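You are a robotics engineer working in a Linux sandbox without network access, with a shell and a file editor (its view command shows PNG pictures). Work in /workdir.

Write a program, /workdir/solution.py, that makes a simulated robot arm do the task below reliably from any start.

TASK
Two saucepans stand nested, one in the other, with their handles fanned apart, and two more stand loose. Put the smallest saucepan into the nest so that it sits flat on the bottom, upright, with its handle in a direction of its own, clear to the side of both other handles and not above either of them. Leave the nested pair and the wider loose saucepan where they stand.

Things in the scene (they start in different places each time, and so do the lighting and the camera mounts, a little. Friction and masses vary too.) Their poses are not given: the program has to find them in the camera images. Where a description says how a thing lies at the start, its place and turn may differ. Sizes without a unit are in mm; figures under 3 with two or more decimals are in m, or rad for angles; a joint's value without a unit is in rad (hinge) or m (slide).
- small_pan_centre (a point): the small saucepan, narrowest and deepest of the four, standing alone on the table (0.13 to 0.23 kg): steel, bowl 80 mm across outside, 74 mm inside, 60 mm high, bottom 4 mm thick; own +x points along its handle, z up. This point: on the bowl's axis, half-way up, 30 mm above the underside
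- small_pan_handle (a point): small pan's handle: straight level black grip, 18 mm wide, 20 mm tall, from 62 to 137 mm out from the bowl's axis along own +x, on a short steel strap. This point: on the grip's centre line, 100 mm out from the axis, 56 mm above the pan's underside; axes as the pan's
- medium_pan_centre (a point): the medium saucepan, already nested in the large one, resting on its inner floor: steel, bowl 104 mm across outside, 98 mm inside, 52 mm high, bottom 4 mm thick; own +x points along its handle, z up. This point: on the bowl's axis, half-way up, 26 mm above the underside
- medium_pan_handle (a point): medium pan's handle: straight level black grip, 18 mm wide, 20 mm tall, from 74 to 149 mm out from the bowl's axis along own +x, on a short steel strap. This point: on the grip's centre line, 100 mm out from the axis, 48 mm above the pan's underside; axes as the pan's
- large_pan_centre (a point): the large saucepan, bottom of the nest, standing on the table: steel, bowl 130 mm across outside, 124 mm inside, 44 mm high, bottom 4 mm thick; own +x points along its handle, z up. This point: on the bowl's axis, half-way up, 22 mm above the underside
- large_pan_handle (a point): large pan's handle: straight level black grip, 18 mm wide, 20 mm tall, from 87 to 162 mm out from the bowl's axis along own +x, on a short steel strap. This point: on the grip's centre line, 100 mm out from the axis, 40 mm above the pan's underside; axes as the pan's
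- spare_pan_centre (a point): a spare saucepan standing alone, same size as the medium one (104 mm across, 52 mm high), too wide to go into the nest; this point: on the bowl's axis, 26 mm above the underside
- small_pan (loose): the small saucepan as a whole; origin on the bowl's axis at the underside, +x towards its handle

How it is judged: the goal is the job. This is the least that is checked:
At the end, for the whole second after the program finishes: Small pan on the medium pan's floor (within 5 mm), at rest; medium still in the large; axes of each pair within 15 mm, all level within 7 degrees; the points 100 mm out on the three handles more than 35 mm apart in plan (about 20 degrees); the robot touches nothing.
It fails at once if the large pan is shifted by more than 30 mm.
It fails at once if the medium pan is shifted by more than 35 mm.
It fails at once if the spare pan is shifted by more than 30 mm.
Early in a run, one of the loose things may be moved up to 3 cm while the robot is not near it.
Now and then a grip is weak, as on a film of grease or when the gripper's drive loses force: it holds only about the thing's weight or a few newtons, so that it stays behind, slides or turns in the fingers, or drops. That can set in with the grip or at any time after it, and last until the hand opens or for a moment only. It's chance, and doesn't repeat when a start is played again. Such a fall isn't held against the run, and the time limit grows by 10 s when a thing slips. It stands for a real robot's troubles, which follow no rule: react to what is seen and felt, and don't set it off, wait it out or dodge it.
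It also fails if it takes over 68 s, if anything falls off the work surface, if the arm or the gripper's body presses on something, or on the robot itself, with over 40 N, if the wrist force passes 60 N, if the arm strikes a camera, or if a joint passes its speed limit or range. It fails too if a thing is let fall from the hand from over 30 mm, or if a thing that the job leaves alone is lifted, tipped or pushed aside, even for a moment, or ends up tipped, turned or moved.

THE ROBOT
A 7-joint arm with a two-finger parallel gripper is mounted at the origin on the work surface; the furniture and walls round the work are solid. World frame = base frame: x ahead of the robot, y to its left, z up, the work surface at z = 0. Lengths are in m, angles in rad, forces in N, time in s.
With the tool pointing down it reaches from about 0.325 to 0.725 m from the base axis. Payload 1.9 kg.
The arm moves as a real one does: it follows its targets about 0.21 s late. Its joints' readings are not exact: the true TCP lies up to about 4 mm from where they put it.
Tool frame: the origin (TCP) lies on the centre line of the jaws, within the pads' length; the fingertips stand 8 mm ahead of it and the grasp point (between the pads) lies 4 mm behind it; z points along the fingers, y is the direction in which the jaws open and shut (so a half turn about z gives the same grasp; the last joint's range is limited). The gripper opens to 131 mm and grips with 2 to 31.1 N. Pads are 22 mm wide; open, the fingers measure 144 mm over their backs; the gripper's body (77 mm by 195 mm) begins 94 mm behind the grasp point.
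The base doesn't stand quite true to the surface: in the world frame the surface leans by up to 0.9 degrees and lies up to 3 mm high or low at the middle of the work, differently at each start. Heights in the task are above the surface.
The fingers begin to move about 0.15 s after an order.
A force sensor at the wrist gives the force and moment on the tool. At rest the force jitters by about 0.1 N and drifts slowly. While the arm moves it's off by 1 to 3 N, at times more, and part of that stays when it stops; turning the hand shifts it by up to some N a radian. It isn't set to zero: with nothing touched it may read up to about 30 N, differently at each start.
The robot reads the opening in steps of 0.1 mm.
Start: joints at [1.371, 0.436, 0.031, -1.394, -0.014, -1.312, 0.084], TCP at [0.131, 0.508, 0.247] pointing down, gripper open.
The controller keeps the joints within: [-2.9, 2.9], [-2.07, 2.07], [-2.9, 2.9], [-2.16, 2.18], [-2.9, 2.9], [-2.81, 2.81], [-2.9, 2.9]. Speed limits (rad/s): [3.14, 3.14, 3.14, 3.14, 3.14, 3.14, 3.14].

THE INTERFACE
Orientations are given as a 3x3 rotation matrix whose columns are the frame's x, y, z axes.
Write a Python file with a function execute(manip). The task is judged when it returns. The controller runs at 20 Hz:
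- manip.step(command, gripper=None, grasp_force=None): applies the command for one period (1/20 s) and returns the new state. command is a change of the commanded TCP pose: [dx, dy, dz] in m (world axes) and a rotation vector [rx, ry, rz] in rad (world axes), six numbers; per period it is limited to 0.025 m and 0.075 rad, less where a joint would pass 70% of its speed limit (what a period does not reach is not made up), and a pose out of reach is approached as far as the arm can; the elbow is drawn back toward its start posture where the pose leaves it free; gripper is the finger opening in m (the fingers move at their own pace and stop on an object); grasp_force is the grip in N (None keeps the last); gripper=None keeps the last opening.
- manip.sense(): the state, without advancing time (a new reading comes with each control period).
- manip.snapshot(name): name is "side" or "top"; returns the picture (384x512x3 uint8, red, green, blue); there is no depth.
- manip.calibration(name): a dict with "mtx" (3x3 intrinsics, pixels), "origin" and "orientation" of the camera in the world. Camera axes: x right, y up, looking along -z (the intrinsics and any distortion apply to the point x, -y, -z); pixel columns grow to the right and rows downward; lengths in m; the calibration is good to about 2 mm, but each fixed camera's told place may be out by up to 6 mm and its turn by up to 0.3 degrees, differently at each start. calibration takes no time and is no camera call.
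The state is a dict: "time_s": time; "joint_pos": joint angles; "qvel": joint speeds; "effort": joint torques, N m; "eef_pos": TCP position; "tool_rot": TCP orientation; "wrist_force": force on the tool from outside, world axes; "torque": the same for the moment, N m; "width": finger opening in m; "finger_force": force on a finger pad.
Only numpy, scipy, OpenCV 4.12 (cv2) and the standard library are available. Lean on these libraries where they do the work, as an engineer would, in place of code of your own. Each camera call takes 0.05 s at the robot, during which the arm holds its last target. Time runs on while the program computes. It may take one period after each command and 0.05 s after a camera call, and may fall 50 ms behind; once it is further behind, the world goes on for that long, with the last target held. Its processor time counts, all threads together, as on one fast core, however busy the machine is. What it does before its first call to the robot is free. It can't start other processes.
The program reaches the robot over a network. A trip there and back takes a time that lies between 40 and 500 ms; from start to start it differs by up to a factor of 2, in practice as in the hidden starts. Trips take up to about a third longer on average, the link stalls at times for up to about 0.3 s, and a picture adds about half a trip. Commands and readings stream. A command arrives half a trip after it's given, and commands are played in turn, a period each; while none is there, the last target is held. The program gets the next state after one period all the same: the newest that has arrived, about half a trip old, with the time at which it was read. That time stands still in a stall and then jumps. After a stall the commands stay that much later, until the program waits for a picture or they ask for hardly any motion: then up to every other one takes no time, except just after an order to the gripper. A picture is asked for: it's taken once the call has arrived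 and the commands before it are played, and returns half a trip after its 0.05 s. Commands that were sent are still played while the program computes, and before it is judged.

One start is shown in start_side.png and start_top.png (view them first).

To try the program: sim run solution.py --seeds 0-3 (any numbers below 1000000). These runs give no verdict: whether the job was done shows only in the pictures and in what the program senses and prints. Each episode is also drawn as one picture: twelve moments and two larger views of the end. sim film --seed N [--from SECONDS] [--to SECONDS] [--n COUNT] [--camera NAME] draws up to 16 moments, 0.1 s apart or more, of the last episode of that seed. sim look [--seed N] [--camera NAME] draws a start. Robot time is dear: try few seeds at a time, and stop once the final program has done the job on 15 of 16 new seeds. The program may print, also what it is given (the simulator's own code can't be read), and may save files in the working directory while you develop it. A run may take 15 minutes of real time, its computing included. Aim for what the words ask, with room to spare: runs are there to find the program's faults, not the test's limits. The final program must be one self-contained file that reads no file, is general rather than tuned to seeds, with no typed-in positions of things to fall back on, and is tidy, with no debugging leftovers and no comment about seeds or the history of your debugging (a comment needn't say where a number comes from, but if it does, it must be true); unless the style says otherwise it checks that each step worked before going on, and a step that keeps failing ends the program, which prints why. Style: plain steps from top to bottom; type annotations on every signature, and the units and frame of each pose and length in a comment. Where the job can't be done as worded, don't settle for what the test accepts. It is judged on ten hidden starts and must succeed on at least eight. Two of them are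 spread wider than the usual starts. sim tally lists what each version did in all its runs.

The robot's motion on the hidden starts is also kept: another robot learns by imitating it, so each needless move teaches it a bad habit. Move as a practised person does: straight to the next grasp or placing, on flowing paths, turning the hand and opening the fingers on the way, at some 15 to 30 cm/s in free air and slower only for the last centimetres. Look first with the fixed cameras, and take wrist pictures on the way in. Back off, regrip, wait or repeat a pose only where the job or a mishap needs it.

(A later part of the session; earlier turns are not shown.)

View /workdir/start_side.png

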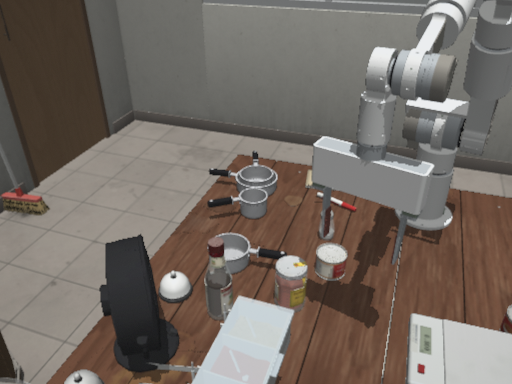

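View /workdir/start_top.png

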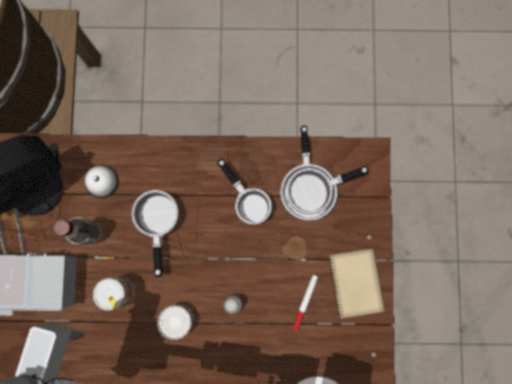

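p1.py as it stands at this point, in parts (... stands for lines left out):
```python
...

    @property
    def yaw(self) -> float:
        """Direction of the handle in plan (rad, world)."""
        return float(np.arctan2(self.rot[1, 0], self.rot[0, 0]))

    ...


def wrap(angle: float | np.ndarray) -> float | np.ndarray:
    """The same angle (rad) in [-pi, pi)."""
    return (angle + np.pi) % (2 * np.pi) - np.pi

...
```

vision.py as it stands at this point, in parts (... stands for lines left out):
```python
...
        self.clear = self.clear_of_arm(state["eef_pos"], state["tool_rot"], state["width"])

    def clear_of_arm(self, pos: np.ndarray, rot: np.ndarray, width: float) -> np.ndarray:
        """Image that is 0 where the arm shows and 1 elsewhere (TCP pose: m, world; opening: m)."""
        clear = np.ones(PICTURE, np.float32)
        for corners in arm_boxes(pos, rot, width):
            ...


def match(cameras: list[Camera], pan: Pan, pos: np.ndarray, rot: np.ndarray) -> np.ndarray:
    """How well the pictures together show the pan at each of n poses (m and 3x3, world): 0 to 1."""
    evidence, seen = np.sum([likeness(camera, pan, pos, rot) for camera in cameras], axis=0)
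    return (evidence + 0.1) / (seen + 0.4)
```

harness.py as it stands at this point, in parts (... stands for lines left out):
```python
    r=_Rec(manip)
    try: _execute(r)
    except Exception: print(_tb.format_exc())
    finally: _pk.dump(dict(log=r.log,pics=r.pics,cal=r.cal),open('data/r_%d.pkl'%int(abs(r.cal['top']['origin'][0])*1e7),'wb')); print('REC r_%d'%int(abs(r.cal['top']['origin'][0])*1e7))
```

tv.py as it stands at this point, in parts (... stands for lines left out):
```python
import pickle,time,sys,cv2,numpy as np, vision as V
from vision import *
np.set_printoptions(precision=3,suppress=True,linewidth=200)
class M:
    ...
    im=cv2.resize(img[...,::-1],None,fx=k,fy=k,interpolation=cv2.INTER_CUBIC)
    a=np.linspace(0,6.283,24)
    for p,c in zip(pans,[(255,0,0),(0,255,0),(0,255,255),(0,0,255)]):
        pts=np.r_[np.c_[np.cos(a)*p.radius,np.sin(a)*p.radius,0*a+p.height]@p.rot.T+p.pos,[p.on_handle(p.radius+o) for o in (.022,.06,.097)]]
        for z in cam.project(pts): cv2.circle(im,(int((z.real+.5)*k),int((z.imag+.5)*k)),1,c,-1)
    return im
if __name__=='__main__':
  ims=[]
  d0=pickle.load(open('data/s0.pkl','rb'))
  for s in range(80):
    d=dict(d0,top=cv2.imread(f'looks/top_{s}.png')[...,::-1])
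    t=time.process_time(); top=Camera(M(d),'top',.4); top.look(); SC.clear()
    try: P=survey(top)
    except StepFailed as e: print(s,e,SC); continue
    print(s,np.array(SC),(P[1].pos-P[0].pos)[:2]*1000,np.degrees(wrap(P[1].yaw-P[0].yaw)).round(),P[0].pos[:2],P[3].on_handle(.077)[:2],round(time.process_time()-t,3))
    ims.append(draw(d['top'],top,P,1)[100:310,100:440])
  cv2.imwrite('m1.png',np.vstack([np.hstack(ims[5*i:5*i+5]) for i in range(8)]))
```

```bash
cd /workdir; cat > solution.py <<'E'
"""Put the small saucepan into the nested pair, with its handle in a direction of its own.

The pans are found by fitting their known shapes to the two fixed cameras. The small pan is taken
by its handle, carried over the nest, lined up by sight and lowered until it is felt to stand.
Lengths are in m, angles in rad, forces in N; "world" is the robot's base frame.
"""

from collections.abc import Callable
from itertools import product
from typing import Any, NamedTuple

import cv2
import numpy as np
from scipy.ndimage import map_coordinates, uniform_filter1d
from scipy.spatial.transform import Rotation

cv2.setNumThreads(1)

UP = np.array([0.0, 0.0, 1.0])  # world
POINTING_DOWN = np.diag([1.0, -1.0, -1.0])  # tool frame in the world at zero yaw
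PICTURE = (384, 512)  # px
PERIOD = 0.05  # s

BOTTOM = 0.004  # m, thickness of a pan's bottom
GRIP_FROM, GRIP_TO = 0.022, 0.097  # m beyond the bowl's wall: the ends of the black grip
GRASP = np.array([0.078, 0.0, 0.051])  # m, small pan's frame: where the TCP takes the handle
OPENING = 0.046  # m, fingers open round the handle
FIRM, LOOSE = 31.0, 3.0  # N: a grip that holds the pan level, and one that lets it pivot

HOVER = 0.045  # m, TCP above the grasp for the last look at the pan
CARRY = 0.100  # m, world z of the carried pan's underside
ENTRY = 0.068  # m, pan above the nest's floor for lining up: 20 mm clear of the rim
TRAVEL = 0.220  # m, world z of the empty TCP on long moves
REACH = (0.375, 0.700)  # m from the base axis, for the TCP near the table
FAST, SLOW, CREEP = 0.28, 0.05, 0.008  # m/s
ACCELERATION = 0.7  # m/s^2
TURN_LENGTH = 0.21  # m of path that one rad of turning counts for

SURE, PLAUSIBLE = 0.36, 0.27  # scores of match()
LEVEL = 0.11  # rad, largest tilt in the pictures that counts as level
ATTEMPTS = 5


class StepFailed(Exception):
    """A step of the job did not work; the message says why."""


# ---------------------------------------------------------------- geometry


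def turn(yaw: float | np.ndarray) -> np.ndarray:
    """Rotation matrix (or matrices) of `yaw` rad about the world's vertical."""
    return Rotation.from_rotvec(np.multiply.outer(yaw, UP)).as_matrix()


def wrap(angle: float | np.ndarray) -> float | np.ndarray:
    """The same angle (rad) in [-pi, pi)."""
    return (angle + np.pi) % (2 * np.pi) - np.pi


def bearing(vector: np.ndarray) -> float:
    """Direction in plan (rad) of a vector in the world."""
    return float(np.arctan2(vector[1], vector[0]))


def plan_length(vector: np.ndarray) -> float | np.ndarray:
    """Length in plan (m) of one or more vectors (m, world)."""
    return np.hypot(vector[..., 0], vector[..., 1])


class Pan(NamedTuple):
    """A saucepan. Its frame: origin on the bowl's axis at the underside, +x along the handle."""

    radius: float  # m, outside of the bowl
    height: float  # m, underside to rim
    pos: np.ndarray = np.zeros(3)  # m, world: origin of the pan's frame
    rot: np.ndarray = np.eye(3)  # the pan's frame in the world
    nested: bool = False  # it stands in another pan, which hides its outside

    @property
    def yaw(self) -> float:
        """Direction of the handle in plan (rad, world)."""
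        return bearing(np.cross(self.rot[:, 1], UP))

    @property
    def tilt(self) -> float:
        """Angle (rad) between the bowl's axis and the world's vertical."""
        return float(np.arccos(np.clip(self.rot[2, 2], -1.0, 1.0)))

    def point(self, own: np.ndarray) -> np.ndarray:
        """Points (m, world) given in the pan's frame (m)."""
        return self.pos + own @ self.rot.T

    def handle(self) -> np.ndarray:
        """Points (m, world) along the handle, from the wall to the tip."""
        return self.point(np.linspace([self.radius, 0, self.height], [self.radius + GRIP_TO, 0, self.height], 12))

    def gap(self, points: np.ndarray) -> float:
        """Least distance in plan (m) from the pan, handle included, to the points (m, world)."""
        return min(plan_length(points - self.pos).min() - self.radius,
                   plan_length(points[:, None] - self.handle()).min() - 0.009)


SMALL, MEDIUM, LARGE = Pan(0.040, 0.060), Pan(0.052, 0.052), Pan(0.065, 0.044)


class Scene(NamedTuple):
    """What stays on the table."""

    large: Pan
    medium: Pan
    spare: Pan
    bare: np.ndarray  # on the plan grid: True where bare table was seen at the start


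def box(centre: np.ndarray, axes: np.ndarray, half: list[float]) -> np.ndarray:
    """Corners (m, world) of a box: centre in m and axes as columns (world), half sizes in m."""
    return centre + (np.array(list(product((-1, 1), repeat=3))) * half) @ axes.T


def arm_boxes(pos: np.ndarray, rot: np.ndarray, width: float) -> list[np.ndarray]:
    """Boxes (m, world) roughly round the fingers, hand, wrist and forearm.

    pos (m) and rot are the TCP's pose in the world; width is the opening in m.
    """
    back, jaws = -rot[:, 2], rot[:, 1]
    wrist = pos + 0.331 * back  # m, world
    plane = turn(bearing(wrist))
    out, up = plan_length(wrist), wrist[2] - 0.282  # m from the shoulder
    span, upper, fore = np.hypot(out, up), 0.426, 0.353  # m: to the wrist, upper arm, forearm
    slope = np.arccos(np.clip((span**2 + fore**2 - upper**2) / (2 * span * fore), -1, 1)) - np.arctan2(up, out)
    forearm = plane @ Rotation.from_rotvec([0, slope, 0]).as_matrix()
    return [
        *(box(pos + 0.045 * back + side * (width / 2 + 0.004) * jaws, rot, [0.013, 0.006, 0.055]) for side in (-1, 1)),
        box(pos + 0.135 * back, rot, [0.030, 0.102, 0.042]),
        box(pos + 0.240 * back, rot, [0.032, 0.032, 0.070]),
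        box(wrist + 0.032 * plane[:, 1], plane, [0.045, 0.068, 0.040]),
        box(wrist + forearm @ [-0.07, 0.040, 0], forearm, [0.07, 0.020, 0.025]),
        box(wrist + forearm @ [-0.25, 0.040, 0], forearm, [0.13, 0.055, 0.040]),
    ]


# ---------------------------------------------------------------- seeing

CELL = 0.003  # m, spacing of the plan grid
PLAN_X, PLAN_Y = np.arange(0.1, 0.9, CELL), np.arange(-0.55, 0.75, CELL)  # m, world: its rows and columns
CIRCLE = turn(np.linspace(0, 2 * np.pi, 40, endpoint=False))[:, :, 0]  # unit vectors, pan's frame


class Camera:
    """A fixed camera and its latest picture. Pixels are written as column + 1j * row."""

    def __init__(self, manip: Any, name: str, blur: float) -> None:
        calibration = manip.calibration(name)
        self.manip, self.name, self.blur = manip, name, blur  # blur in px
        self.origin = np.array(calibration["origin"], float)  # m, world
        self.focal = float(calibration["mtx"][0][0])  # px
        axes = np.array(calibration["orientation"]) * [1, -1, -1]
        self.projection = np.array(calibration["mtx"]) @ axes.T  # world direction to pixel
        self.red = self.blue = self.clear = np.zeros(PICTURE, np.float32)

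    def look(self) -> None:
        """Take a picture. Logarithms of the colours make contrasts depend little on the light."""
        picture = cv2.GaussianBlur(np.float32(self.manip.snapshot(self.name)), (3, 3), self.blur)
        red, _, blue = cv2.split(picture)
        self.red, self.blue = cv2.log(red + 15), cv2.log(blue + 15)
        state = self.manip.sense()
        self.clear = self.clear_of_arm(state["eef_pos"], state["tool_rot"], state["width"])

    def project(self, points: np.ndarray) -> np.ndarray:
        """Pixels of points (m, world)."""
        seen = np.float32(points - self.origin) @ np.float32(self.projection.T)
        return (seen[..., 0] + 1j * seen[..., 1]) / seen[..., 2]

    def clear_of_arm(self, pos: np.ndarray, rot: np.ndarray, width: float) -> np.ndarray:
        """Image that is 0 where the arm shows and 1 elsewhere (TCP pose: m, world; opening: m)."""
        clear = np.ones(PICTURE, np.float32)
        for corners in arm_boxes(pos, rot, width):
            pixels = self.project(corners)
            cv2.fillConvexPoly(clear, cv2.convexHull(np.int32(np.rint(np.c_[pixels.real, pixels.imag]))), 0)
        return clear

    def plan_view(self, image: np.ndarray, height: float) -> np.ndarray:
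        """The image laid onto the plan grid at a height (m, world z)."""
        corner = np.array([PLAN_X[0], PLAN_Y[0], height])  # m, world
        to_pixels = self.projection @ np.c_[[0, CELL, 0], [CELL, 0, 0], corner - self.origin]
        return cv2.warpPerspective(image, to_pixels, (len(PLAN_Y), len(PLAN_X)),
                                   flags=cv2.INTER_LINEAR | cv2.WARP_INVERSE_MAP, borderMode=cv2.BORDER_REPLICATE)

    def bare_table(self) -> np.ndarray:
        """On the plan grid: True where the picture shows the table's brown wood."""
        return cv2.medianBlur(self.plan_view(self.red - self.blue, 0.0), 5) > 0.25


class Cameras(NamedTuple):
    """Both fixed cameras."""

    top: Camera
    side: Camera

    def look(self) -> None:
        """Take a picture with each."""
        self.top.look()
        self.side.look()


def sample(image: np.ndarray, pixels: np.ndarray) -> np.ndarray:
    """Values of the image at a 2-D array of pixels."""
    pairs = np.ascontiguousarray(pixels, np.complex64).view(np.float32).reshape(*pixels.shape, 2)
    return cv2.remap(image, pairs, None, cv2.INTER_LINEAR, borderMode=cv2.BORDER_REPLICATE)


def evidence(camera: Camera, pan: Pan, pos: np.ndarray, rot: np.ndarray) -> np.ndarray:
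    """What the picture shows of the pan at each of n poses (m and 3x3, world), as a 2 x n array.

    Row 0 is the evidence; row 1 is the most it could be, given what the arm hides.
    """
    out = pan.radius + np.r_[np.linspace(GRIP_FROM + 0.008, GRIP_TO - 0.018, 8), GRIP_FROM - 0.006, GRIP_TO - 0.0105]
    handle = np.c_[out, np.zeros(10), np.r_[np.full(9, -0.004), 0.006] + pan.height]  # grip, strap, rivet
    model = np.r_[CIRCLE * (pan.radius - 0.0007) + pan.height * UP, CIRCLE * pan.radius, handle]  # m, pan's frame
    pixels = camera.project(model @ rot.transpose(0, 2, 1) + pos[:, None])
    rim, foot, grip, steel = np.split(pixels, [40, 80, 88], axis=1)

    def contrast(image: np.ndarray, bright: np.ndarray, dark: np.ndarray) -> np.ndarray:
        return sample(image, bright) - sample(image, dark)

    def cue(weight: float, strength: np.ndarray, where: np.ndarray) -> np.ndarray:
        clear = sample(camera.clear, where)
        return weight * np.array([(np.tanh(strength) * clear).mean(1), clear.mean(1)])

    # The rim is a thin bright line.
    outward = 1j * (np.roll(rim, -1, 1) - np.roll(rim, 1, 1))
    outward *= np.sign((outward.conj() * (rim - rim.mean(1, keepdims=True))).real)
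    outward *= 1.8 / (np.abs(outward) + 1e-6)  # px
    total = cue(0.22, contrast(camera.blue, rim, rim + outward) / (0.25 if pan.nested else 0.5), rim)
    total += cue(0.22, contrast(camera.blue, rim, rim - outward) / 0.25, rim)

    # The grip is a dark bar between the bright strap and a bright rivet.
    across = 1j * (grip[:, -1:] - grip[:, :1])
    across *= camera.focal / np.linalg.norm(pos[0] - camera.origin) / (np.abs(across) + 1e-6)  # px per m
    for side in (across, -across):
        total += cue(0.1, contrast(camera.red, grip + 0.014 * side, grip + 0.005 * side) / 0.7, grip + 0.014 * side)
    total += cue(0.1, contrast(camera.blue, steel, grip[:, [0, -1]]) / 1.2, steel)
    if pan.nested:
        return total

    # The colour changes across the bowl's outline: an arc of the rim, one of the foot, and two walls.
    down = (foot - rim).mean(1, keepdims=True)
    arcs = np.where((outward.conj() * down).real > 2.0, foot, rim + 0.45 * outward)
    flanks = ((outward.conj() * down).imag.argmax(1)[:, None] + np.repeat([0, 20], 5)) % 40
    walls = np.take_along_axis(rim, flanks, 1) + down * np.tile(np.linspace(0.2, 0.9, 5, dtype=np.float32), 2)
    outline, normal = np.c_[arcs, walls], 0.6 * np.c_[outward, np.take_along_axis(outward, flanks, 1)]
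    blue = contrast(camera.blue, outline - normal, outline + normal)
    red = contrast(camera.red, outline - normal, outline + normal)
    return total + cue(0.26, np.abs(blue) / 0.7 + (blue - red) / 0.35, outline)


def match(cameras: tuple[Camera, ...], pan: Pan, pos: np.ndarray, rot: np.ndarray) -> np.ndarray:
    """How well the pictures together show the pan at each of n poses (m and 3x3, world): 0 to 1."""
    found, possible = np.sum([evidence(camera, pan, pos, rot) for camera in cameras], axis=0)
    return found / (possible + 0.1)


def maximise(score: Callable[[np.ndarray], np.ndarray], spread: np.ndarray, count: int) -> tuple[np.ndarray, float]:
    """The best offset within +-spread and its score, by a search with `count` samples a round."""
    rng = np.random.default_rng(0)
    tried = rng.uniform(-1, 1, (4 * count, len(spread)))
    tried[0] = 0
    scores = score(tried * spread)
    for _ in range(10):
        keep = np.argsort(-scores)[:max(10, count // 12)]
        scatter = tried[keep].std(0) * rng.uniform(0.1, 1.1, (count, 1)) * rng.normal(size=(count, len(spread)))
        fresh = np.clip(tried[rng.choice(keep, count)] + scatter, -1, 1)
        tried, scores = np.r_[tried[keep], fresh], np.r_[scores[keep], score(fresh * spread)]
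    return tried[np.argmax(scores)] * spread, float(scores.max())


def fit(cameras: tuple[Camera, ...], pan: Pan, shift: float, rise: float = 0.0,
        swing: tuple[float, float, float] = (0.0, 0.0, 0.1), count: int = 50) -> tuple[Pan, float]:
    """The pan at the nearby pose that best matches the pictures, and the match.

    Searched are +-shift m in plan and +-rise m in height (world), and +-swing rad about the
    pan's own axes through the middle of its rim.
    """
    middle = pan.height * UP  # m, pan's frame

    def poses(offsets: np.ndarray) -> tuple[np.ndarray, np.ndarray]:
        rot = pan.rot @ Rotation.from_rotvec(offsets[:, 3:]).as_matrix()
        return pan.point(middle) + offsets[:, :3] - rot @ middle, rot

    best, score = maximise(lambda offsets: match(cameras, pan, *poses(offsets)), np.r_[shift, shift, rise, swing], count)
    pos, rot = poses(best[None])
    return pan._replace(pos=pos[0], rot=rot[0]), score


def common_shift(cameras: tuple[Camera, ...], pans: list[Pan], spread: list[float]) -> tuple[np.ndarray, float]:
    """The shift (m, world, within +-spread) that best fits all the pans, and how much the match gains."""
    def score(shifts: np.ndarray) -> np.ndarray:
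        return np.mean([match(cameras, pan, pan.pos + shifts, pan.rot[None]) for pan in pans], axis=0)

    shift, best = maximise(score, np.array(spread), 70)
    return shift, best - float(score(np.zeros((1, 3)))[0])


def find_rims(top: Camera, pan: Pan) -> list[Pan]:
    """The pan put at those places on the table where the top picture best shows a disc of its size."""
    plan = top.plan_view(top.blue, pan.height)
    slope_u, slope_v = cv2.Sobel(plan, -1, 1, 0), cv2.Sobel(plan, -1, 0, 1)
    weight = top.plan_view(top.clear, pan.height) / (cv2.magnitude(slope_u, slope_v) + 1.0)
    v, u = np.mgrid[-25:26, -25:26]  # cells
    band = np.exp(-(np.hypot(u, v) - (pan.radius + 0.003) / CELL) ** 2)
    votes = -cv2.filter2D(slope_u * weight, -1, band * u) - cv2.filter2D(slope_v * weight, -1, band * v)
    rows, columns = np.nonzero(votes == cv2.dilate(votes, np.ones((15, 15))))
    best = np.argsort(-votes[rows, columns])[:8]
    return [pan._replace(pos=np.array([PLAN_X[rows[i]], PLAN_Y[columns[i]], 0.0])) for i in best]


YAWS = np.linspace(-np.pi, np.pi, 90, endpoint=False)  # rad, world: handle directions that are tried


def find_upright(cameras: tuple[Camera, ...], places: list[Pan], rise: float = 0.0) -> tuple[Pan, float]:
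    """The pan at that one of the places which shows both its bowl and its handle, and the match.

    Its height may be off by +-rise m (world).
    """
    scores = np.array([match(cameras, place, place.pos[None], turn(YAWS)) for place in places])
    place, yaw = np.unravel_index(np.argmax(scores), scores.shape)
    return fit(cameras, places[place]._replace(rot=turn(YAWS[yaw])), 0.005, rise)


def find_loose(top: Camera, pan: Pan, name: str, others: list[Pan]) -> Pan:
    """The pan of this size that stands on the table apart from the others."""
    places = [place for place in find_rims(top, pan)
              if all(plan_length(place.pos - other.pos) > other.radius for other in others)]
    found, score = find_upright((top,), places)
    if score < PLAUSIBLE:
        raise StepFailed(f"the {name} pan is not to be seen on the table")
    return found


def survey(cameras: Cameras) -> tuple[Scene, Pan]:
    """Find all four pans, and bring the two cameras into agreement on them."""
    cameras.look()
    top, side = cameras
    large = find_loose(top, LARGE, "large", [])
    spare = find_loose(top, MEDIUM, "spare", [large])
    small = find_loose(top, SMALL, "small", [large, spare])

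    # The nest has two handles: take the best pair of different directions.
    medium = MEDIUM._replace(pos=large.pos + BOTTOM * UP, nested=True)
    medium, _ = fit((top,), medium, 0.010)
    pairs = np.add.outer(*(match((top,), pan, pan.pos[None], turn(YAWS)) for pan in (large, medium)))
    pairs[np.abs(wrap(YAWS[:, None] - YAWS)) < 0.3] = 0
    outer, inner = np.unravel_index(np.argmax(pairs), pairs.shape)
    large = large._replace(rot=turn(YAWS[outer]))
    medium, _ = fit((top,), medium._replace(pos=large.pos + BOTTOM * UP, rot=turn(YAWS[inner])), 0.010)

    # Once the cameras agree, the two views together give each pan's height on the leaning table.
    side.origin -= common_shift((side,), [large, medium, spare, small], [0.025, 0.0, 0.025])[0]
    large, medium, small = (fit(cameras, pan, 0.003, 0.008)[0] for pan in (large, medium, small))
    return Scene(large, medium, spare, top.bare_table()), small


def find_held(cameras: Cameras, expected: Pan, tcp: np.ndarray) -> tuple[Pan, float]:
    """The pan in the fingers at `tcp` (m, world): as expected, or swung down and slid. Also the match."""
    as_held, held_score = fit(cameras, expected, 0.016, 0.008, (0.02, 0.06, 0.02), 100)
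    level = turn(expected.yaw)
    pivot = tcp + 0.005 * UP  # m, world: middle of the handle between the pads

    def poses(offsets: np.ndarray) -> tuple[np.ndarray, np.ndarray]:
        droop, out = 0.75 + offsets[:, 0], 0.100 + offsets[:, 1]  # rad; m from the bowl's axis to the pivot
        rot = level @ Rotation.from_rotvec(np.outer(droop, [0, -1, 0])).as_matrix()
        return pivot + offsets[:, 2:] - rot[:, :, 0] * out[:, None] - rot[:, :, 2] * 0.056, rot

    best, _ = maximise(lambda offsets: match(cameras, expected, *poses(offsets)),
                       np.array([0.7, 0.035, 0.007, 0.007, 0.008]), 200)
    pos, rot = poses(best[None])
    swung, swung_score = fit(cameras, expected._replace(pos=pos[0], rot=rot[0]), 0.005, 0.005, (0.02, 0.1, 0.02))
    return (swung, swung_score) if swung_score > held_score + 0.02 else (as_held, held_score)


def find_fallen(cameras: Cameras, scene: Scene) -> tuple[Pan, float]:
    """The small pan wherever it has come to rest, upright or leaning on a pan, and the match."""
    bowls = [scene.medium, scene.spare]
    places = [place for place in find_rims(cameras.top, SMALL)
              if all(plan_length(place.pos - bowl.pos) > bowl.radius for bowl in bowls)]
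    found = [find_upright(cameras, places, 0.008)]
    if found[0][1] < SURE + 0.05:
        for bowl, yaw in product(bowls, YAWS[::9]):
            guess = SMALL._replace(pos=bowl.pos + 0.018 * UP, rot=turn(yaw), nested=True)
            guess, _ = fit(cameras, guess, 0.035, 0.018, (0.6, 0.6, 0.35), 150)
            found.append(fit(cameras, guess, 0.006, 0.006, (0.15, 0.15, 0.1)))
    return max(found, key=lambda candidate: candidate[1])


# ---------------------------------------------------------------- moving


class Arm:
    """Smooth motion of the commanded TCP pose, and what the wrist and fingers feel."""

    def __init__(self, manip: Any) -> None:
        self.manip = manip
        self.readings = [manip.sense()]
        self.pos = np.array(self.state["eef_pos"])  # m, world: commanded TCP position
        self.rot = np.array(self.state["tool_rot"])  # commanded tool frame in the world
        self.start = (self.pos, self.rot)  # m and 3x3, world: a TCP pose out of the cameras' way
        self.zero = np.zeros(6)  # N and N m, world: what the wrist reads with an empty hand
        self.order: dict[str, float] = {}

    @property
    def state(self) -> dict[str, Any]:
        """The newest reading."""
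        return self.readings[-1]

    @property
    def holding(self) -> bool:
        """Whether the fingers are shut on something as thick as the handle."""
        return 0.012 < self.state["width"] < 0.030

    def wrench(self, newest: int = 3, skip: int = 0) -> np.ndarray:
        """Force and moment (N and N m, world) over the newest readings before the last `skip`."""
        readings = self.readings[-newest - skip:][:newest]
        return np.median([np.r_[state["wrist_force"], state["torque"]] for state in readings], axis=0) - self.zero

    def fingers(self, opening: float, force: float = FIRM) -> None:
        """Order an opening (m) and a grip (N); the order goes out with the next step."""
        self.order = {"gripper": opening, "grasp_force": force}

    def step(self, pos: np.ndarray, rot: np.ndarray) -> None:
        """Command a TCP pose (m and 3x3, world) for one period."""
        state = self.manip.step(np.r_[pos - self.pos, Rotation.from_matrix(rot @ self.rot.T).as_rotvec()], **self.order)
        self.pos, self.rot, self.order = pos, rot, {}
        if state["time_s"] > self.state["time_s"]:
            self.readings.append(state)

    def wait(self, seconds: float, until: Callable[[], bool] = lambda: False, sink: float = 0.0) -> bool:
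        """Hold the pose, or sink at `sink` m/s, for at most so long. True if `until` came about."""
        for _ in range(round(seconds / PERIOD)):
            self.step(self.pos - sink * PERIOD * UP, self.rot)
            if until():
                return True
        return False

    def spin_to(self, pos: np.ndarray, rot: np.ndarray) -> float:
        """The least turn (rad, about world z) to a TCP pose (m, world) that the last joint allows."""
        spin = wrap(bearing(rot[:, 0]) - bearing(self.rot[:, 0]))
        joint = self.last_joint(pos, spin)
        return spin + 2 * np.pi * np.round(joint / (2 * np.pi))

    def last_joint(self, pos: np.ndarray, spin: float) -> float:
        """About where the last joint (rad) is once the TCP is at pos (m, world), turned by `spin` rad."""
        return wrap(bearing(self.pos) - bearing(self.rot[:, 0])) + wrap(bearing(pos) - bearing(self.pos)) - spin

    def move(self, pos: np.ndarray, rot: np.ndarray, over: float | None = None, blend: float = 0.06,
             lever: np.ndarray = np.zeros(3), speed: float = FAST, gently: float = 0.0,
             until: Callable[[], bool] = lambda: False) -> bool:
        """Go to a TCP pose (m and 3x3, world) in one flowing motion. True if `until` cut it short.

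        With `over` (m, world z) the path crosses at that height, its corners rounded over `blend` m.
        The hand turns about the point `lever` (m, tool frame). The first `gently` m are slow.
        """
        spin = self.spin_to(pos, rot)
        lean = Rotation.from_matrix(turn(-spin) @ rot @ self.rot.T).as_rotvec()
        first, last = np.r_[self.pos + self.rot @ lever, 0.0], np.r_[pos + rot @ lever, 1.0]  # m, world; share turned
        keys = np.array([first, last] if over is None else [first, first, last, last])
        if over is not None:
            keys[1:3, 2] += np.maximum(over - np.array([self.pos[2], pos[2]]), 0)
        scale = [1, 1, 1, TURN_LENGTH * (abs(spin) + np.linalg.norm(lean))]
        along = np.r_[0, np.cumsum(np.linalg.norm(np.diff(keys, axis=0) * scale, axis=1) + 1e-6)]  # m
        marks = np.arange(-blend, along[-1] + blend, 0.001)  # m
        path = np.array([np.interp(marks, along, column) for column in keys.T]).T
        path = uniform_filter1d(path, round(blend / 0.001), axis=0, mode="nearest")
        rots = turn(spin * path[:, 3]) @ Rotation.from_rotvec(np.outer(path[:, 3], lean)).as_matrix() @ self.rot
        return self.follow(path[:, :3] - rots @ lever, rots, speed, gently, until)

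    def follow(self, points: np.ndarray, rots: np.ndarray, speed: float, gently: float,
               until: Callable[[], bool]) -> bool:
        """Run through closely spaced TCP poses (m and 3x3, world) from rest to rest; see move()."""
        turns = Rotation.from_matrix(rots[1:] @ rots[:-1].transpose(0, 2, 1)).as_rotvec()  # rad, world
        shifts = np.diff(points, axis=0)  # m, world
        lengths = np.maximum(np.linalg.norm(shifts, axis=1), TURN_LENGTH * np.linalg.norm(turns, axis=1)) + 1e-9  # m
        along = np.cumsum(lengths) - lengths / 2  # m
        run_up = np.minimum(along, np.maximum(along - gently, 0) + SLOW**2 / (2 * ACCELERATION))  # m
        speeds = np.minimum(speed, np.sqrt(2 * ACCELERATION * np.minimum(run_up, lengths.sum() - along)))
        times = np.r_[0, np.cumsum(lengths / speeds)]  # s
        ticks = np.linspace(0, times[-1], int(times[-1] / PERIOD) + 2)[1:]
        for mark in np.interp(ticks, times, np.arange(len(times))):
            i = min(int(mark), len(lengths) - 1)
            part = mark - i
            self.step(points[i] + part * shifts[i], Rotation.from_rotvec(part * turns[i]).as_matrix() @ rots[i])
            if until():
                return True
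        return False


class Hold(NamedTuple):
    """How the level pan sits in the hand."""

    pos: np.ndarray  # m, pan's frame: the TCP
    rot: np.ndarray  # the tool frame in the pan's frame

    def tcp(self, pan: Pan) -> tuple[np.ndarray, np.ndarray]:
        """The TCP pose (m and 3x3, world) that goes with the pan's."""
        return pan.point(self.pos), pan.rot @ self.rot

    def pan(self, arm: Arm) -> Pan:
        """The small pan where the commanded TCP pose puts it."""
        rot = arm.rot @ self.rot.T
        return SMALL._replace(pos=arm.pos - rot @ self.pos, rot=rot)


# ---------------------------------------------------------------- the steps


def in_nest(scene: Scene, yaw: float, above: float = 0.0) -> Pan:
    """The small pan centred `above` m over the nest's floor, its handle towards `yaw` (rad, world)."""
    return SMALL._replace(pos=scene.medium.pos + (BOTTOM + above) * UP, rot=turn(yaw))


def handle_spacing(scene: Scene, yaw: float) -> float:
    """Angle (rad) from a direction (rad, world) to the nearer of the nest's two handles."""
    return min(abs(wrap(yaw - pan.yaw)) for pan in (scene.large, scene.medium))


def plan(arm: Arm, top: Camera, scene: Scene, small: Pan) -> tuple[Hold, float]:
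    """Choose which way round to grasp, and the handle's direction (rad, world) in the nest.

    Wanted: wide of the other handles, little turning, and the bowl in the top camera's sight.
    """
    holds = [Hold(GRASP, turn(flip) @ POINTING_DOWN) for flip in (0.0, np.pi)]
    options = []
    for yaw in YAWS[::2]:
        goal, spacing = in_nest(scene, yaw, ENTRY), handle_spacing(scene, yaw)
        place, place_rot = holds[0].tcp(goal)  # m and 3x3, world
        if spacing < 0.95 or not REACH[0] < plan_length(place) < REACH[1]:
            continue
        if scene.spare.gap(goal.handle()) < 0.025 or scene.spare.gap(place[None]) < 0.045:
            continue
        rim = top.project(goal.point(CIRCLE * goal.radius + goal.height * UP))
        visible = sample(top.clear_of_arm(place, place_rot, OPENING), rim[None]).mean()
        for hold in holds:
            pick, pick_rot = hold.tcp(small)  # m and 3x3, world
            to_pick, to_place = arm.spin_to(pick, pick_rot), arm.spin_to(*hold.tcp(goal))
            if max(abs(arm.last_joint(pick, to_pick)), abs(arm.last_joint(place, to_place))) < 2.65:
                cost = 0.4 * abs(to_pick) + abs(to_place - to_pick) + 2 * max(1.25 - spacing, 0) + 6 * max(0.5 - visible, 0)
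                options.append((cost, hold, float(yaw)))
    if not options:
        raise StepFailed("no free direction for the handle is within reach")
    return min(options, key=lambda option: option[0])[1:]


def reach(arm: Arm, cameras: Cameras, small: Pan, hold: Hold) -> Pan:
    """Bring the open fingers to just above the handle, and see whether the pan is still there."""
    pos, rot = hold.tcp(small)  # m and 3x3, world
    arm.fingers(OPENING)
    far = plan_length(pos - arm.pos) > 0.06
    arm.move(pos - HOVER * rot[:, 2], rot, over=TRAVEL if far else None, blend=0.2)

    rim = cameras.top.project(small.point(CIRCLE * small.radius + small.height * UP))
    from_above = sample(cameras.top.clear_of_arm(arm.pos, arm.rot, OPENING), rim[None]).mean() > 0.4
    better, other = cameras if from_above else cameras[::-1]
    better.look()
    seen, score = fit((better,), small, 0.036, swing=(0, 0, 0), count=120)
    if score > PLAUSIBLE and plan_length(seen.pos - small.pos) < 0.003:
        return small

    other.look()
    seen, score = fit(cameras, small, 0.040, swing=(0, 0, 0), count=150)
    turned, turned_score = fit(cameras, seen, 0.004, swing=(0, 0, 0.6))
    if turned_score < PLAUSIBLE:
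        raise StepFailed("the small pan is no longer where it was seen")
    return turned if turned_score > score + 0.03 else seen


def grasp(arm: Arm, small: Pan, hold: Hold) -> None:
    """Go down round the handle and shut the fingers on it."""
    pos, rot = hold.tcp(small)  # m and 3x3, world
    count = len(arm.readings)
    arm.move(pos, rot, over=arm.pos[2] if small.tilt < LEVEL else None, blend=0.03, speed=0.15)
    arm.wait(0.1)
    arm.zero = arm.zero + arm.wrench(max(len(arm.readings) - count, 1))
    arm.fingers(0.0)
    arm.wait(2.0, lambda: arm.state["width"] < 0.030 and abs(arm.state["width"] - arm.readings[-2]["width"]) < 0.0005)
    if not arm.holding:
        raise StepFailed("the fingers missed the handle")


def carry(arm: Arm, cameras: Cameras, scene: Scene, hold: Hold, yaw: float) -> None:
    """Lift the pan and swing it over the nest, feeling all the way for the pull of the bowl."""
    picked = arm.pos  # m, world
    jaws = hold.rot[1]  # tool frame: the pan's y axis, about which the bowl pulls down

    def pull(newest: int, skip: int = 0) -> float:
        """The bowl's moment on the hand (N m); see Arm.wrench()."""
        return float(-arm.wrench(newest, skip)[3:] @ arm.readings[-skip - newest // 2 - 1]["tool_rot"] @ jaws)

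    def slipping() -> bool:
        lifted = arm.readings[-3]["eef_pos"][2] - picked[2]  # m
        if lifted < 0.04:
            return not arm.holding or (lifted > 0.007 and pull(3) < 0.03)
        return not arm.holding or pull(3) < 0.5 * pull(8, 5) - 0.01

    goal = hold.tcp(in_nest(scene, yaw, ENTRY))
    lever = -hold.rot.T @ hold.pos  # m, tool frame: the pan's origin
    if not arm.move(*goal, over=CARRY + hold.pos[2], lever=lever, gently=0.025, until=slipping):
        return
    if arm.state["eef_pos"][2] - picked[2] < 0.04:
        if arm.holding:
            arm.move(picked, arm.rot, speed=0.1, until=lambda: gives_way(arm))
            release(arm)
        raise StepFailed("the pan did not come up with the hand")
    held = look_at_held(arm, cameras, hold)
    if held.tilt > 0.3:
        raise StepFailed("the pan has swung down in the fingers")
    arm.move(*goal, over=CARRY + hold.pos[2], lever=lever, until=lambda: not arm.holding)


def look_at_held(arm: Arm, cameras: Cameras, hold: Hold) -> Pan:
    """Let the arm come to rest and see how the pan sits in the fingers."""
    arm.wait(0.15)
    if arm.holding:
        cameras.look()
        arm.wait(PERIOD)
    if not arm.holding:
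        raise StepFailed("the pan has dropped")
    held, score = find_held(cameras, hold.pan(arm), arm.pos)
    if score < 0.2:
        raise StepFailed("the pan is not to be seen in the hand")
    return held


def gives_way(arm: Arm) -> bool:
    """Loosen the grip once a tilted pan touches down, so that it can pivot. True if it jams even so."""
    push = arm.wrench(2)[2]  # N, world z
    if push > 2.5 and arm.state["finger_force"] > 2 * LOOSE:
        arm.fingers(0.0, LOOSE)
    return push > 20.0


def lower_into_nest(arm: Arm, cameras: Cameras, scene: Scene, hold: Hold, yaw: float) -> Scene:
    """Line the pan up with the nest by sight and lower it until it is felt to stand."""
    def touching() -> bool:
        return arm.wrench(2)[2] > hanging + 3.0

    for _ in range(3):
        held = look_at_held(arm, cameras, hold)
        shift, gain = common_shift(cameras, [scene.large, scene.medium], [0.035, 0.035, 0.0])
        if gain > 0.05:
            scene = scene._replace(large=scene.large._replace(pos=scene.large.pos + shift),
                                   medium=scene.medium._replace(pos=scene.medium.pos + shift))
        goal = in_nest(scene, yaw)
        if held.tilt > 0.7:
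            raise StepFailed("the pan has swung down in the fingers")
        if held.tilt > LEVEL:
            down = goal.point(held.rot.T @ (arm.pos - held.pos))  # m, world: TCP once the pan has pivoted level
            if arm.move(down, arm.rot, speed=0.04, until=lambda: gives_way(arm)):
                raise StepFailed("the tilted pan jams in the nest")
            return scene

        down = arm.pos + goal.pos - held.point(held.height * UP)  # m, world: TCP with the pan on the floor
        down[2] = goal.pos[2] + hold.pos[2]
        hanging = arm.wrench(6)[2]  # N, world z
        if not arm.move(down + 0.002 * UP, arm.rot, over=arm.pos[2], blend=0.02, speed=0.07, until=touching):
            arm.wait(1.8, touching, sink=CREEP)
        early = arm.readings[-2]["eef_pos"][2] - down[2]  # m above the floor's expected height
        if early < 0.014:
            arm.step(np.r_[down[:2], min(down[2] + early, arm.pos[2] + 0.02)], arm.rot)
            return scene
        print("The pan met the nest too high up; lining it up again.")
        arm.move(np.r_[arm.pos[:2], down[2] + ENTRY], arm.rot, speed=0.15)
    raise StepFailed("the pan does not go down into the nest")


def release(arm: Arm) -> None:
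    """Open the fingers and draw them up clear of the handle."""
    arm.fingers(OPENING)
    if not arm.wait(2.0, lambda: arm.state["width"] > 0.024):
        raise StepFailed("the fingers do not open")
    arm.move(arm.pos - HOVER * arm.rot[:, 2], arm.rot)


def check_placed(cameras: Cameras, scene: Scene, yaw: float) -> None:
    """See that the pan stands level on the nest's floor with its handle to the side of the others."""
    cameras.look()
    seen, score = fit(cameras, in_nest(scene, yaw)._replace(nested=True), 0.012, 0.010, (0.15, 0.15, 0.2), 200)
    if score < 0.2 or not is_placed(scene, seen):
        raise StepFailed("the pan is not seen to sit flat in the nest")


def is_placed(scene: Scene, small: Pan) -> bool:
    """Whether the small pan, as seen, is where the job wants it."""
    off = small.pos - in_nest(scene, small.yaw).pos  # m, world
    return plan_length(off) < 0.014 and abs(off[2]) < 0.007 and small.tilt < LEVEL and handle_spacing(scene, small.yaw) > 0.7


# ---------------------------------------------------------------- after a mishap


def free_place(top: Camera, scene: Scene, near: Pan) -> Pan:
    """The small pan, turned as `near`, on the nearest patch of bare table with room for the fingers."""
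    room = CELL * cv2.distanceTransform(np.uint8(scene.bare | top.bare_table()), cv2.DIST_L2, 5)  # m
    rows, columns = np.nonzero(room > SMALL.radius + 0.025)
    places = np.c_[PLAN_X[rows], PLAN_Y[columns], np.zeros(len(rows))]  # m, world
    rot = turn(near.yaw)
    for out in (GRASP[0], SMALL.radius + GRIP_TO):  # m along the handle
        points = places + out * rot[:, 0]  # m, world
        clear = map_coordinates(room, ((points[:, :2] - [PLAN_X[0], PLAN_Y[0]]) / CELL).T, order=1) > 0.04
        places = places[clear & (plan_length(points) > REACH[0]) & (plan_length(points) < REACH[1])]
    if not len(places):
        raise StepFailed("there is no free place to set the pan down")
    return SMALL._replace(pos=places[np.argmin(plan_length(places - near.pos))], rot=rot)


def set_down(arm: Arm, cameras: Cameras, scene: Scene, hold: Hold) -> None:
    """Stand a pan that hangs in the fingers on its lowest edge, roll it back upright, and let go."""
    held = look_at_held(arm, cameras, hold)
    place = free_place(cameras.top, scene, held._replace(rot=hold.pan(arm).rot))
    edge = np.array([-SMALL.radius, 0.0, 0.0])  # m, pan's frame: the underside's far edge
    to_tcp = held.rot.T @ (arm.pos - held.point(edge))  # m, pan's frame
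    rolls = place.rot @ Rotation.from_rotvec(np.outer(np.linspace(held.tilt, 0, 60), [0, -1, 0])).as_matrix()
    arc = place.point(edge) + rolls @ to_tcp  # m, world: the TCP's path
    rot = place.rot @ hold.rot

    def stopped() -> bool:
        return gives_way(arm) or not arm.holding

    over = arc[0, 2] + 0.08 if plan_length(arc[0] - arm.pos) > 0.02 else None  # m, world z
    if not arm.move(arc[0] + 0.01 * UP, rot, over=over, speed=0.15, until=lambda: not arm.holding):
        path = np.r_[np.linspace(arm.pos, arc[0], 10), arc]
        arm.follow(path, np.tile(rot, (len(path), 1, 1)), 0.07, 0.02, stopped)
    release(arm)


def recover(arm: Arm, cameras: Cameras, scene: Scene, hold: Hold) -> Pan:
    """Put down whatever is still held, and find the small pan again."""
    if arm.holding:
        try:
            set_down(arm, cameras, scene, hold)
        except StepFailed:
            if arm.holding:
                raise
    if arm.state["width"] < 0.024:
        release(arm)
    cameras.look()
    small, score = find_fallen(cameras, scene)
    if score < SURE:
        arm.move(*arm.start, over=TRAVEL, blend=0.1)
        cameras.look()
        small, score = find_fallen(cameras, scene)
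    if score < PLAUSIBLE or small.tilt > 0.8:
        raise StepFailed("the small pan is not to be seen the right way up")
    return small


# ---------------------------------------------------------------- the job


def nest_small_pan(manip: Any) -> None:
    """Do the job, starting again from the grasp after a mishap."""
    cameras = Cameras(Camera(manip, "top", blur=0.4), Camera(manip, "side", blur=0.6))
    scene, small = survey(cameras)
    arm = Arm(manip)
    for _ in range(ATTEMPTS):
        hold, yaw = plan(arm, cameras.top, scene, small)
        try:
            small = reach(arm, cameras, small, hold)
            grasp(arm, small, hold)
            carry(arm, cameras, scene, hold, yaw)
            scene = lower_into_nest(arm, cameras, scene, hold, yaw)
            release(arm)
            check_placed(cameras, scene, yaw)
            return
        except StepFailed as mishap:
            print(f"Mishap: {mishap}.")
        small = recover(arm, cameras, scene, hold)
        if is_placed(scene, small):
            return
    raise StepFailed(f"{ATTEMPTS} attempts have failed")


def execute(manip: Any) -> None:
    """Run the job and say how it ended."""
    try:
        nest_small_pan(manip)
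        print("Done: the small pan sits in the nest.")
    except StepFailed as reason:
        print(f"Stopped: {reason}.")
E
cat > harness.py <<'E'

import pickle as _pk, traceback as _tb, sys as _sys
np.set_printoptions(precision=1,suppress=True)
_execute = execute
_FAULT = None
_calls=[]
_r=None
def _desc(x):
    if isinstance(x,Pan): return f"Pan({x.pos*1e3} yaw {np.degrees(x.yaw):.0f} tilt {np.degrees(x.tilt):.1f})"
    if isinstance(x,Scene): return f"L {_desc(x.large)} M {_desc(x.medium)}"
    if isinstance(x,Hold): return 'hold%+d'%x.rot[0,0]
    if isinstance(x,tuple): return ' '.join(map(_desc,x))
    if isinstance(x,np.ndarray): return str(x*1e3)
    return f'{x:.3f}' if isinstance(x,float) else str(x)
_stack=[]
def _wrap(n):
    f=globals()[n]
    def g(*a,**k):
        _stack.append(n)
        try: o=f(*a,**k)
        finally: _stack.pop()
        if n!='fit' or _stack[-1] in('reach','check_placed'): print(f"{_r.sense()['time_s']:5.1f} {n}: {_desc(o)}")
        return o
    globals()[n]=g
for _n in 'survey plan reach grasp carry find_held common_shift lower_into_nest check_placed find_fallen free_place set_down recover fit'.split(): _wrap(_n)
class _Rec:
    def __init__(s,m): s.m=m; s.log=[]; s.pics=[]; s.cal={}; s.n=None; s.over=False; s.force=31.
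    def step(s,c,gripper=None,grasp_force=None):
        g,f=gripper,grasp_force
        if _FAULT and not s.over:
            when,after,dur,drop=_FAULT
            if f is not None: s.force=f
            if s.n is None and when in _stack: s.n=0
            if s.n is not None:
                k=s.n-after; s.n+=1
                if k==0: print('   FAULT',_FAULT,s.sense()['time_s'])
                if k>=0:
                    if g: s.over=True
                    elif k<dur: f=2.
                    elif drop and k<dur+6: g=.024
                    else: g,f,s.over=0.,s.force,True
        st=s.m.step(c,gripper=g,grasp_force=f); s.log.append((np.array(c),gripper,dict(st,fn=_stack[0] if _stack else ''))); return st
    def sense(s): return s.m.sense()
    def snapshot(s,n):
        p=s.m.snapshot(n); s.pics.append((n,p,dict(s.m.sense(),fn=_stack[0]),len(s.log))); return p
    def calibration(s,n):
        s.cal[n]=s.m.calibration(n); return s.m.calibration(n)
def execute(manip):
    global _r
    r=_r=_Rec(manip)
    try: _execute(r)
    except Exception: print(_tb.format_exc())
    finally: _pk.dump(dict(log=r.log,pics=r.pics,cal=r.cal),open('data/r_%d.pkl'%int(abs(r.cal['top']['origin'][0])*1e7),'wb')); print('REC r_%d'%int(abs(r.cal['top']['origin'][0])*1e7))
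E
sed -i 's/vision as V/solution as V/; s/from vision import/from solution import/; s/\[p.on_handle(p.radius+o) for o in (.022,.06,.097)\]/p.handle()/' tv.py
python3 - <<'E'
t=open('/workdir/tv.py').read()
t=t[:t.index("if __name__")]+'''if __name__=='__main__':
  d0=pickle.load(open('data/s0.pkl','rb'))
  for s in range(80):
    d=dict(d0,top=cv2.imread(f'looks/top_{s}.png')[...,::-1],side=d0['side']*0)
    t=time.process_time(); C=Cameras(Camera(M(d),'top',.4),Camera(M(d),'side',.6))
    try: sc,sm=survey(C); a=Arm(M(d)); h,y=plan(a,C.top,sc,sm)
    except StepFailed as e: print(s,e); continue
    g=in_nest(sc,y,ENTRY); vis=sample(C.top.clear_of_arm(*h.tcp(g),.02),C.top.project(g.point(CIRCLE*.04+.06*UP))[None]).mean()
    D=lambda x:round(np.degrees(x))
    print(s,np.array([match((C.top,),p,p.pos[None],p.rot[None])[0] for p in (*sc[:3],sm)]),round(plan_length(sc.medium.pos-sc.large.pos)*1000),D(wrap(sc.medium.yaw-sc.large.yaw)),'| yaw',D(y),'space',D(handle_spacing(sc,y)),'spin',D(a.spin_to(*h.tcp(sm))),D(a.spin_to(*h.tcp(g))-a.spin_to(*h.tcp(sm))),'vis %.2f'%vis,round(time.process_time()-t,2))
'''
open('/workdir/tv.py','w').write(t)
E
OPENBLAS_NUM_THREADS=1 python3 tv.py
```

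```text
0 [0.527 0.443 0.518 0.525] 4 -65 | yaw 100 space 129 spin 27 -3 vis 0.38 0.18
1 [0.577 0.492 0.558 0.546] 2 -70 | yaw -140 space 80 spin -33 -3 vis 0.52 0.18
2 [0.595 0.474 0.564 0.577] 2 70 | yaw -132 space 79 spin -49 22 vis 0.61 0.18
3 [0.477 0.357 0.526 0.497] 1 -74 | yaw -132 space 106 spin -88 60 vis 0.48 0.18
4 [0.566 0.489 0.55  0.56 ] 2 -75 | yaw -116 space 88 spin -11 0 vis 0.70 0.17
5 [0.563 0.443 0.559 0.553] 2 -77 | yaw 108 space 66 spin 24 8 vis 0.30 0.17
6 [0.53  0.427 0.515 0.49 ] 2 -72 | yaw -76 space 70 spin 69 -41 vis 0.69 0.17
7 [0.609 0.431 0.497 0.514] 2 -64 | yaw 68 space 147 spin 6 -13 vis 0.51 0.18
8 [0.575 0.462 0.557 0.542] 2 -70 | yaw -60 space 102 spin 54 -10 vis 0.53 0.18
9 [0.584 0.492 0.556 0.57 ] 4 -62 | yaw -52 space 104 spin 76 -23 vis 0.52 0.17
10 [0.547 0.438 0.508 0.531] 3 -63 | yaw 76 space 114 spin 16 -16 vis 0.51 0.17
11 [0.591 0.549 0.594 0.581] 3 -76 | yaw 68 space 70 spin -111 103 vis 0.72 0.19
12 [0.556 0.434 0.544 0.556] 2 -76 | yaw 52 space 86 spin -107 83 vis 0.45 0.18
13 [0.497 0.402 0.488 0.501] 3 -77 | yaw -52 space 85 spin -40 -87 vis 0.50 0.19
14 [0.542 0.505 0.58  0.607] 2 -66 | yaw 60 space 107 spin -22 6 vis 0.46 0.18
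15 [0.496 0.394 0.499 0.52 ] 3 -72 | yaw -92 space 71 spin -18 -150 vis 1.00 0.17
16 [0.549 0.424 0.549 0.544] 3 -63 | yaw 108 space 60 spin 21 12 vis 0.30 0.18
17 [0.538 0.409 0.476 0.48 ] 2 -67 | yaw 100 space 132 spin -29 -127 vis 0.50 0.18
18 [0.505 0.393 0.506 0.54 ] 3 -68 | yaw -52 space 59 spin -41 93 vis 0.48 0.18
19 [0.57  0.467 0.493 0.514] 1 -68 | yaw -60 space 98 spin 48 -4 vis 0.57 0.18
20 [0.568 0.449 0.582 0.558] 3 -61 | yaw 68 space 131 spin -15 7 vis 0.51 0.18
21 [0.551 0.443 0.468 0.517] 3 -76 | yaw 92 space 100 spin -11 27 vis 0.55 0.18
22 [0.585 0.459 0.529 0.542] 3 -64 | yaw 60 space 79 spin -79 63 vis 0.56 0.17
23 [0.599 0.488 0.582 0.588] 2 -74 | yaw 124 space 138 spin -19 -113 vis 0.55 0.18
24 [0.591 0.541 0.559 0.555] 1 -77 | yaw 52 space 62 spin -8 -16 vis 0.19 0.17
25 [0.529 0.497 0.532 0.567] 4 -63 | yaw -52 space 98 spin -26 -102 vis 0.51 0.18
26 [0.522 0.378 0.493 0.53 ] 2 -75 | yaw 68 space 136 spin -10 2 vis 0.61 0.18
27 [0.569 0.445 0.552 0.564] 3 -73 | yaw -60 space 81 spin -80 -56 vis 0.56 0.19
28 [0.573 0.467 0.557 0.554] 4 -62 | yaw -52 space 122 spin -85 -43 vis 0.49 0.18
29 [0.52  0.403 0.562 0.555] 3 -70 | yaw -76 space 105 spin 30 -1 vis 0.84 0.18
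30 [0.545 0.47  0.549 0.569] 3 -76 | yaw 60 space 100 spin -19 4 vis 0.52 0.17
31 [0.554 0.438 0.503 0.549] 3 -74 | yaw -60 space 60 spin 10 35 vis 0.51 0.18
32 [0.602 0.494 0.581 0.562] 3 -66 | yaw 92 space 67 spin -79 96 vis 0.58 0.17
33 [0.589 0.533 0.593 0.599] 1 -68 | yaw 60 space 105 spin -144 128 vis 0.57 0.18
34 [0.516 0.442 0.494 0.523] 2 -62 | yaw -52 space 97 spin -81 -47 vis 0.50 0.18
35 [0.557 0.466 0.543 0.529] 4 -62 | yaw 68 space 134 spin 9 -17 vis 0.44 0.18
36 [0.572 0.461 0.533 0.55 ] 2 -62 | yaw -140 space 107 spin -69 33 vis 0.51 0.17
37 [0.593 0.468 0.554 0.545] 2 -77 | yaw -132 space 56 spin 32 -60 vis 0.43 0.18
38 [0.503 0.413 0.524 0.524] 3 -69 | yaw -180 space 78 spin 32 -108 vis 0.40 0.17
39 [0.56  0.459 0.579 0.559] 1 -73 | yaw -164 space 56 spin 20 -80 vis 0.21 0.18
40 [0.536 0.435 0.489 0.516] 3 -72 | yaw 68 space 133 spin 14 -22 vis 0.39 0.18
41 [0.444 0.313 0.499 0.464] 3 -68 | yaw -100 space 74 spin 9 -4 vis 0.84 0.19
42 [0.562 0.44  0.496 0.52 ] 3 -64 | yaw -180 space 118 spin -70 -6 vis 0.45 0.18
43 [0.565 0.424 0.564 0.554] 2 -73 | yaw 108 space 103 spin 54 -22 vis 0.51 0.18
44 [0.565 0.482 0.566 0.57 ] 3 -71 | yaw -52 space 118 spin 64 -12 vis 0.52 0.18
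45 [0.583 0.527 0.587 0.589] 1 -67 | yaw 92 space 72 spin -54 71 vis 0.64 0.18
46 [0.544 0.443 0.595 0.577] 4 -64 | yaw 84 space 109 spin 9 0 vis 0.71 0.17
47 [0.55  0.453 0.526 0.536] 3 -63 | yaw -148 space 116 spin -77 33 vis 0.53 0.18
48 [0.593 0.449 0.559 0.56 ] 2 -69 | yaw -108 space 61 spin -41 38 vis 0.55 0.18
49 [0.523 0.447 0.529 0.547] 3 -61 | yaw -180 space 77 spin -46 -30 vis 0.39 0.17
50 [0.565 0.534 0.559 0.581] 2 -68 | yaw 148 space 113 spin -79 -28 vis 0.60 0.17
51 [0.603 0.538 0.546 0.56 ] 2 -64 | yaw 60 space 121 spin -60 44 vis 0.56 0.18
52 [0.584 0.488 0.579 0.589] 2 -77 | yaw 108 space 131 spin -74 -73 vis 0.50 0.18
53 [0.553 0.438 0.563 0.538] 4 -63 | yaw 60 space 69 spin 77 -92 vis 0.49 0.17
54 [0.515 0.388 0.463 0.482] 4 -76 | yaw 52 space 76 spin -128 104 vis 0.41 0.17
55 [0.614 0.493 0.561 0.54 ] 1 -63 | yaw -164 space 121 spin 23 -83 vis 0.49 0.18
56 [0.574 0.481 0.554 0.563] 2 -72 | yaw 100 space 142 spin 57 -33 vis 0.53 0.17
57 [0.535 0.45  0.554 0.546] 4 -66 | yaw -140 space 70 spin 75 -111 vis 0.57 0.18
58 [0.503 0.388 0.529 0.545] 3 -75 | yaw -116 space 57 spin 13 -25 vis 0.25 0.17
59 [0.539 0.425 0.555 0.533] 3 -61 | yaw 172 space 63 spin -82 -2 vis 0.43 0.18
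60 [0.57  0.518 0.55  0.538] 2 -61 | yaw -52 space 86 spin 11 -139 vis 0.55 0.17
61 [0.527 0.433 0.534 0.524] 4 -60 | yaw 60 space 134 spin -58 42 vis 0.55 0.18
62 [0.57  0.475 0.576 0.576] 5 -62 | yaw 108 space 83 spin -70 -78 vis 0.31 0.18
63 [0.563 0.417 0.502 0.525] 4 -73 | yaw 60 space 84 spin -7 -9 vis 0.55 0.17
64 [0.551 0.474 0.547 0.556] 2 -66 | yaw 68 space 134 spin -86 78 vis 0.61 0.17
65 [0.553 0.479 0.57  0.578] 4 -77 | yaw 60 space 112 spin -91 75 vis 0.49 0.18
66 [0.563 0.44  0.553 0.545] 2 -69 | yaw 92 space 141 spin -6 23 vis 0.43 0.18
67 [0.646 0.54  0.544 0.552] 1 -71 | yaw -68 space 70 spin -11 47 vis 0.62 0.17
68 [0.539 0.432 0.514 0.54 ] 3 -68 | yaw 76 space 84 spin -73 -106 vis 0.51 0.17
69 [0.558 0.429 0.502 0.552] 1 -71 | yaw 68 space 126 spin -100 92 vis 0.60 0.17
70 [0.552 0.425 0.511 0.538] 1 -77 | yaw 68 space 136 spin 4 -11 vis 0.45 0.17
71 [0.48  0.223 0.482 0.487] 11 -84 | yaw 60 space 68 spin -132 116 vis 0.55 0.17
72 [0.494 0.41  0.512 0.532] 2 -77 | yaw -180 space 75 spin -63 -13 vis 0.37 0.18
73 [0.562 0.483 0.526 0.577] 3 -75 | yaw 52 space 99 spin -113 89 vis 0.43 0.17
74 [0.56  0.502 0.548 0.59 ] 1 -64 | yaw -108 space 65 spin -3 -1 vis 0.43 0.17
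75 [0.507 0.404 0.516 0.52 ] 3 -65 | yaw -52 space 75 spin -79 -49 vis 0.56 0.18
76 [0.563 0.505 0.57  0.613] 2 -60 | yaw -60 space 62 spin 30 14 vis 0.51 0.18
77 [0.545 0.487 0.564 0.583] 0 -76 | yaw -124 space 82 spin -80 60 vis 0.50 0.17
78 [0.582 0.443 0.562 0.546] 1 -72 | yaw -132 space 129 spin -72 45 vis 0.51 0.18
79 [0.45  0.366 0.47  0.513] 4 -70 | yaw -108 space 107 spin -19 16 vis 0.55 0.18
```

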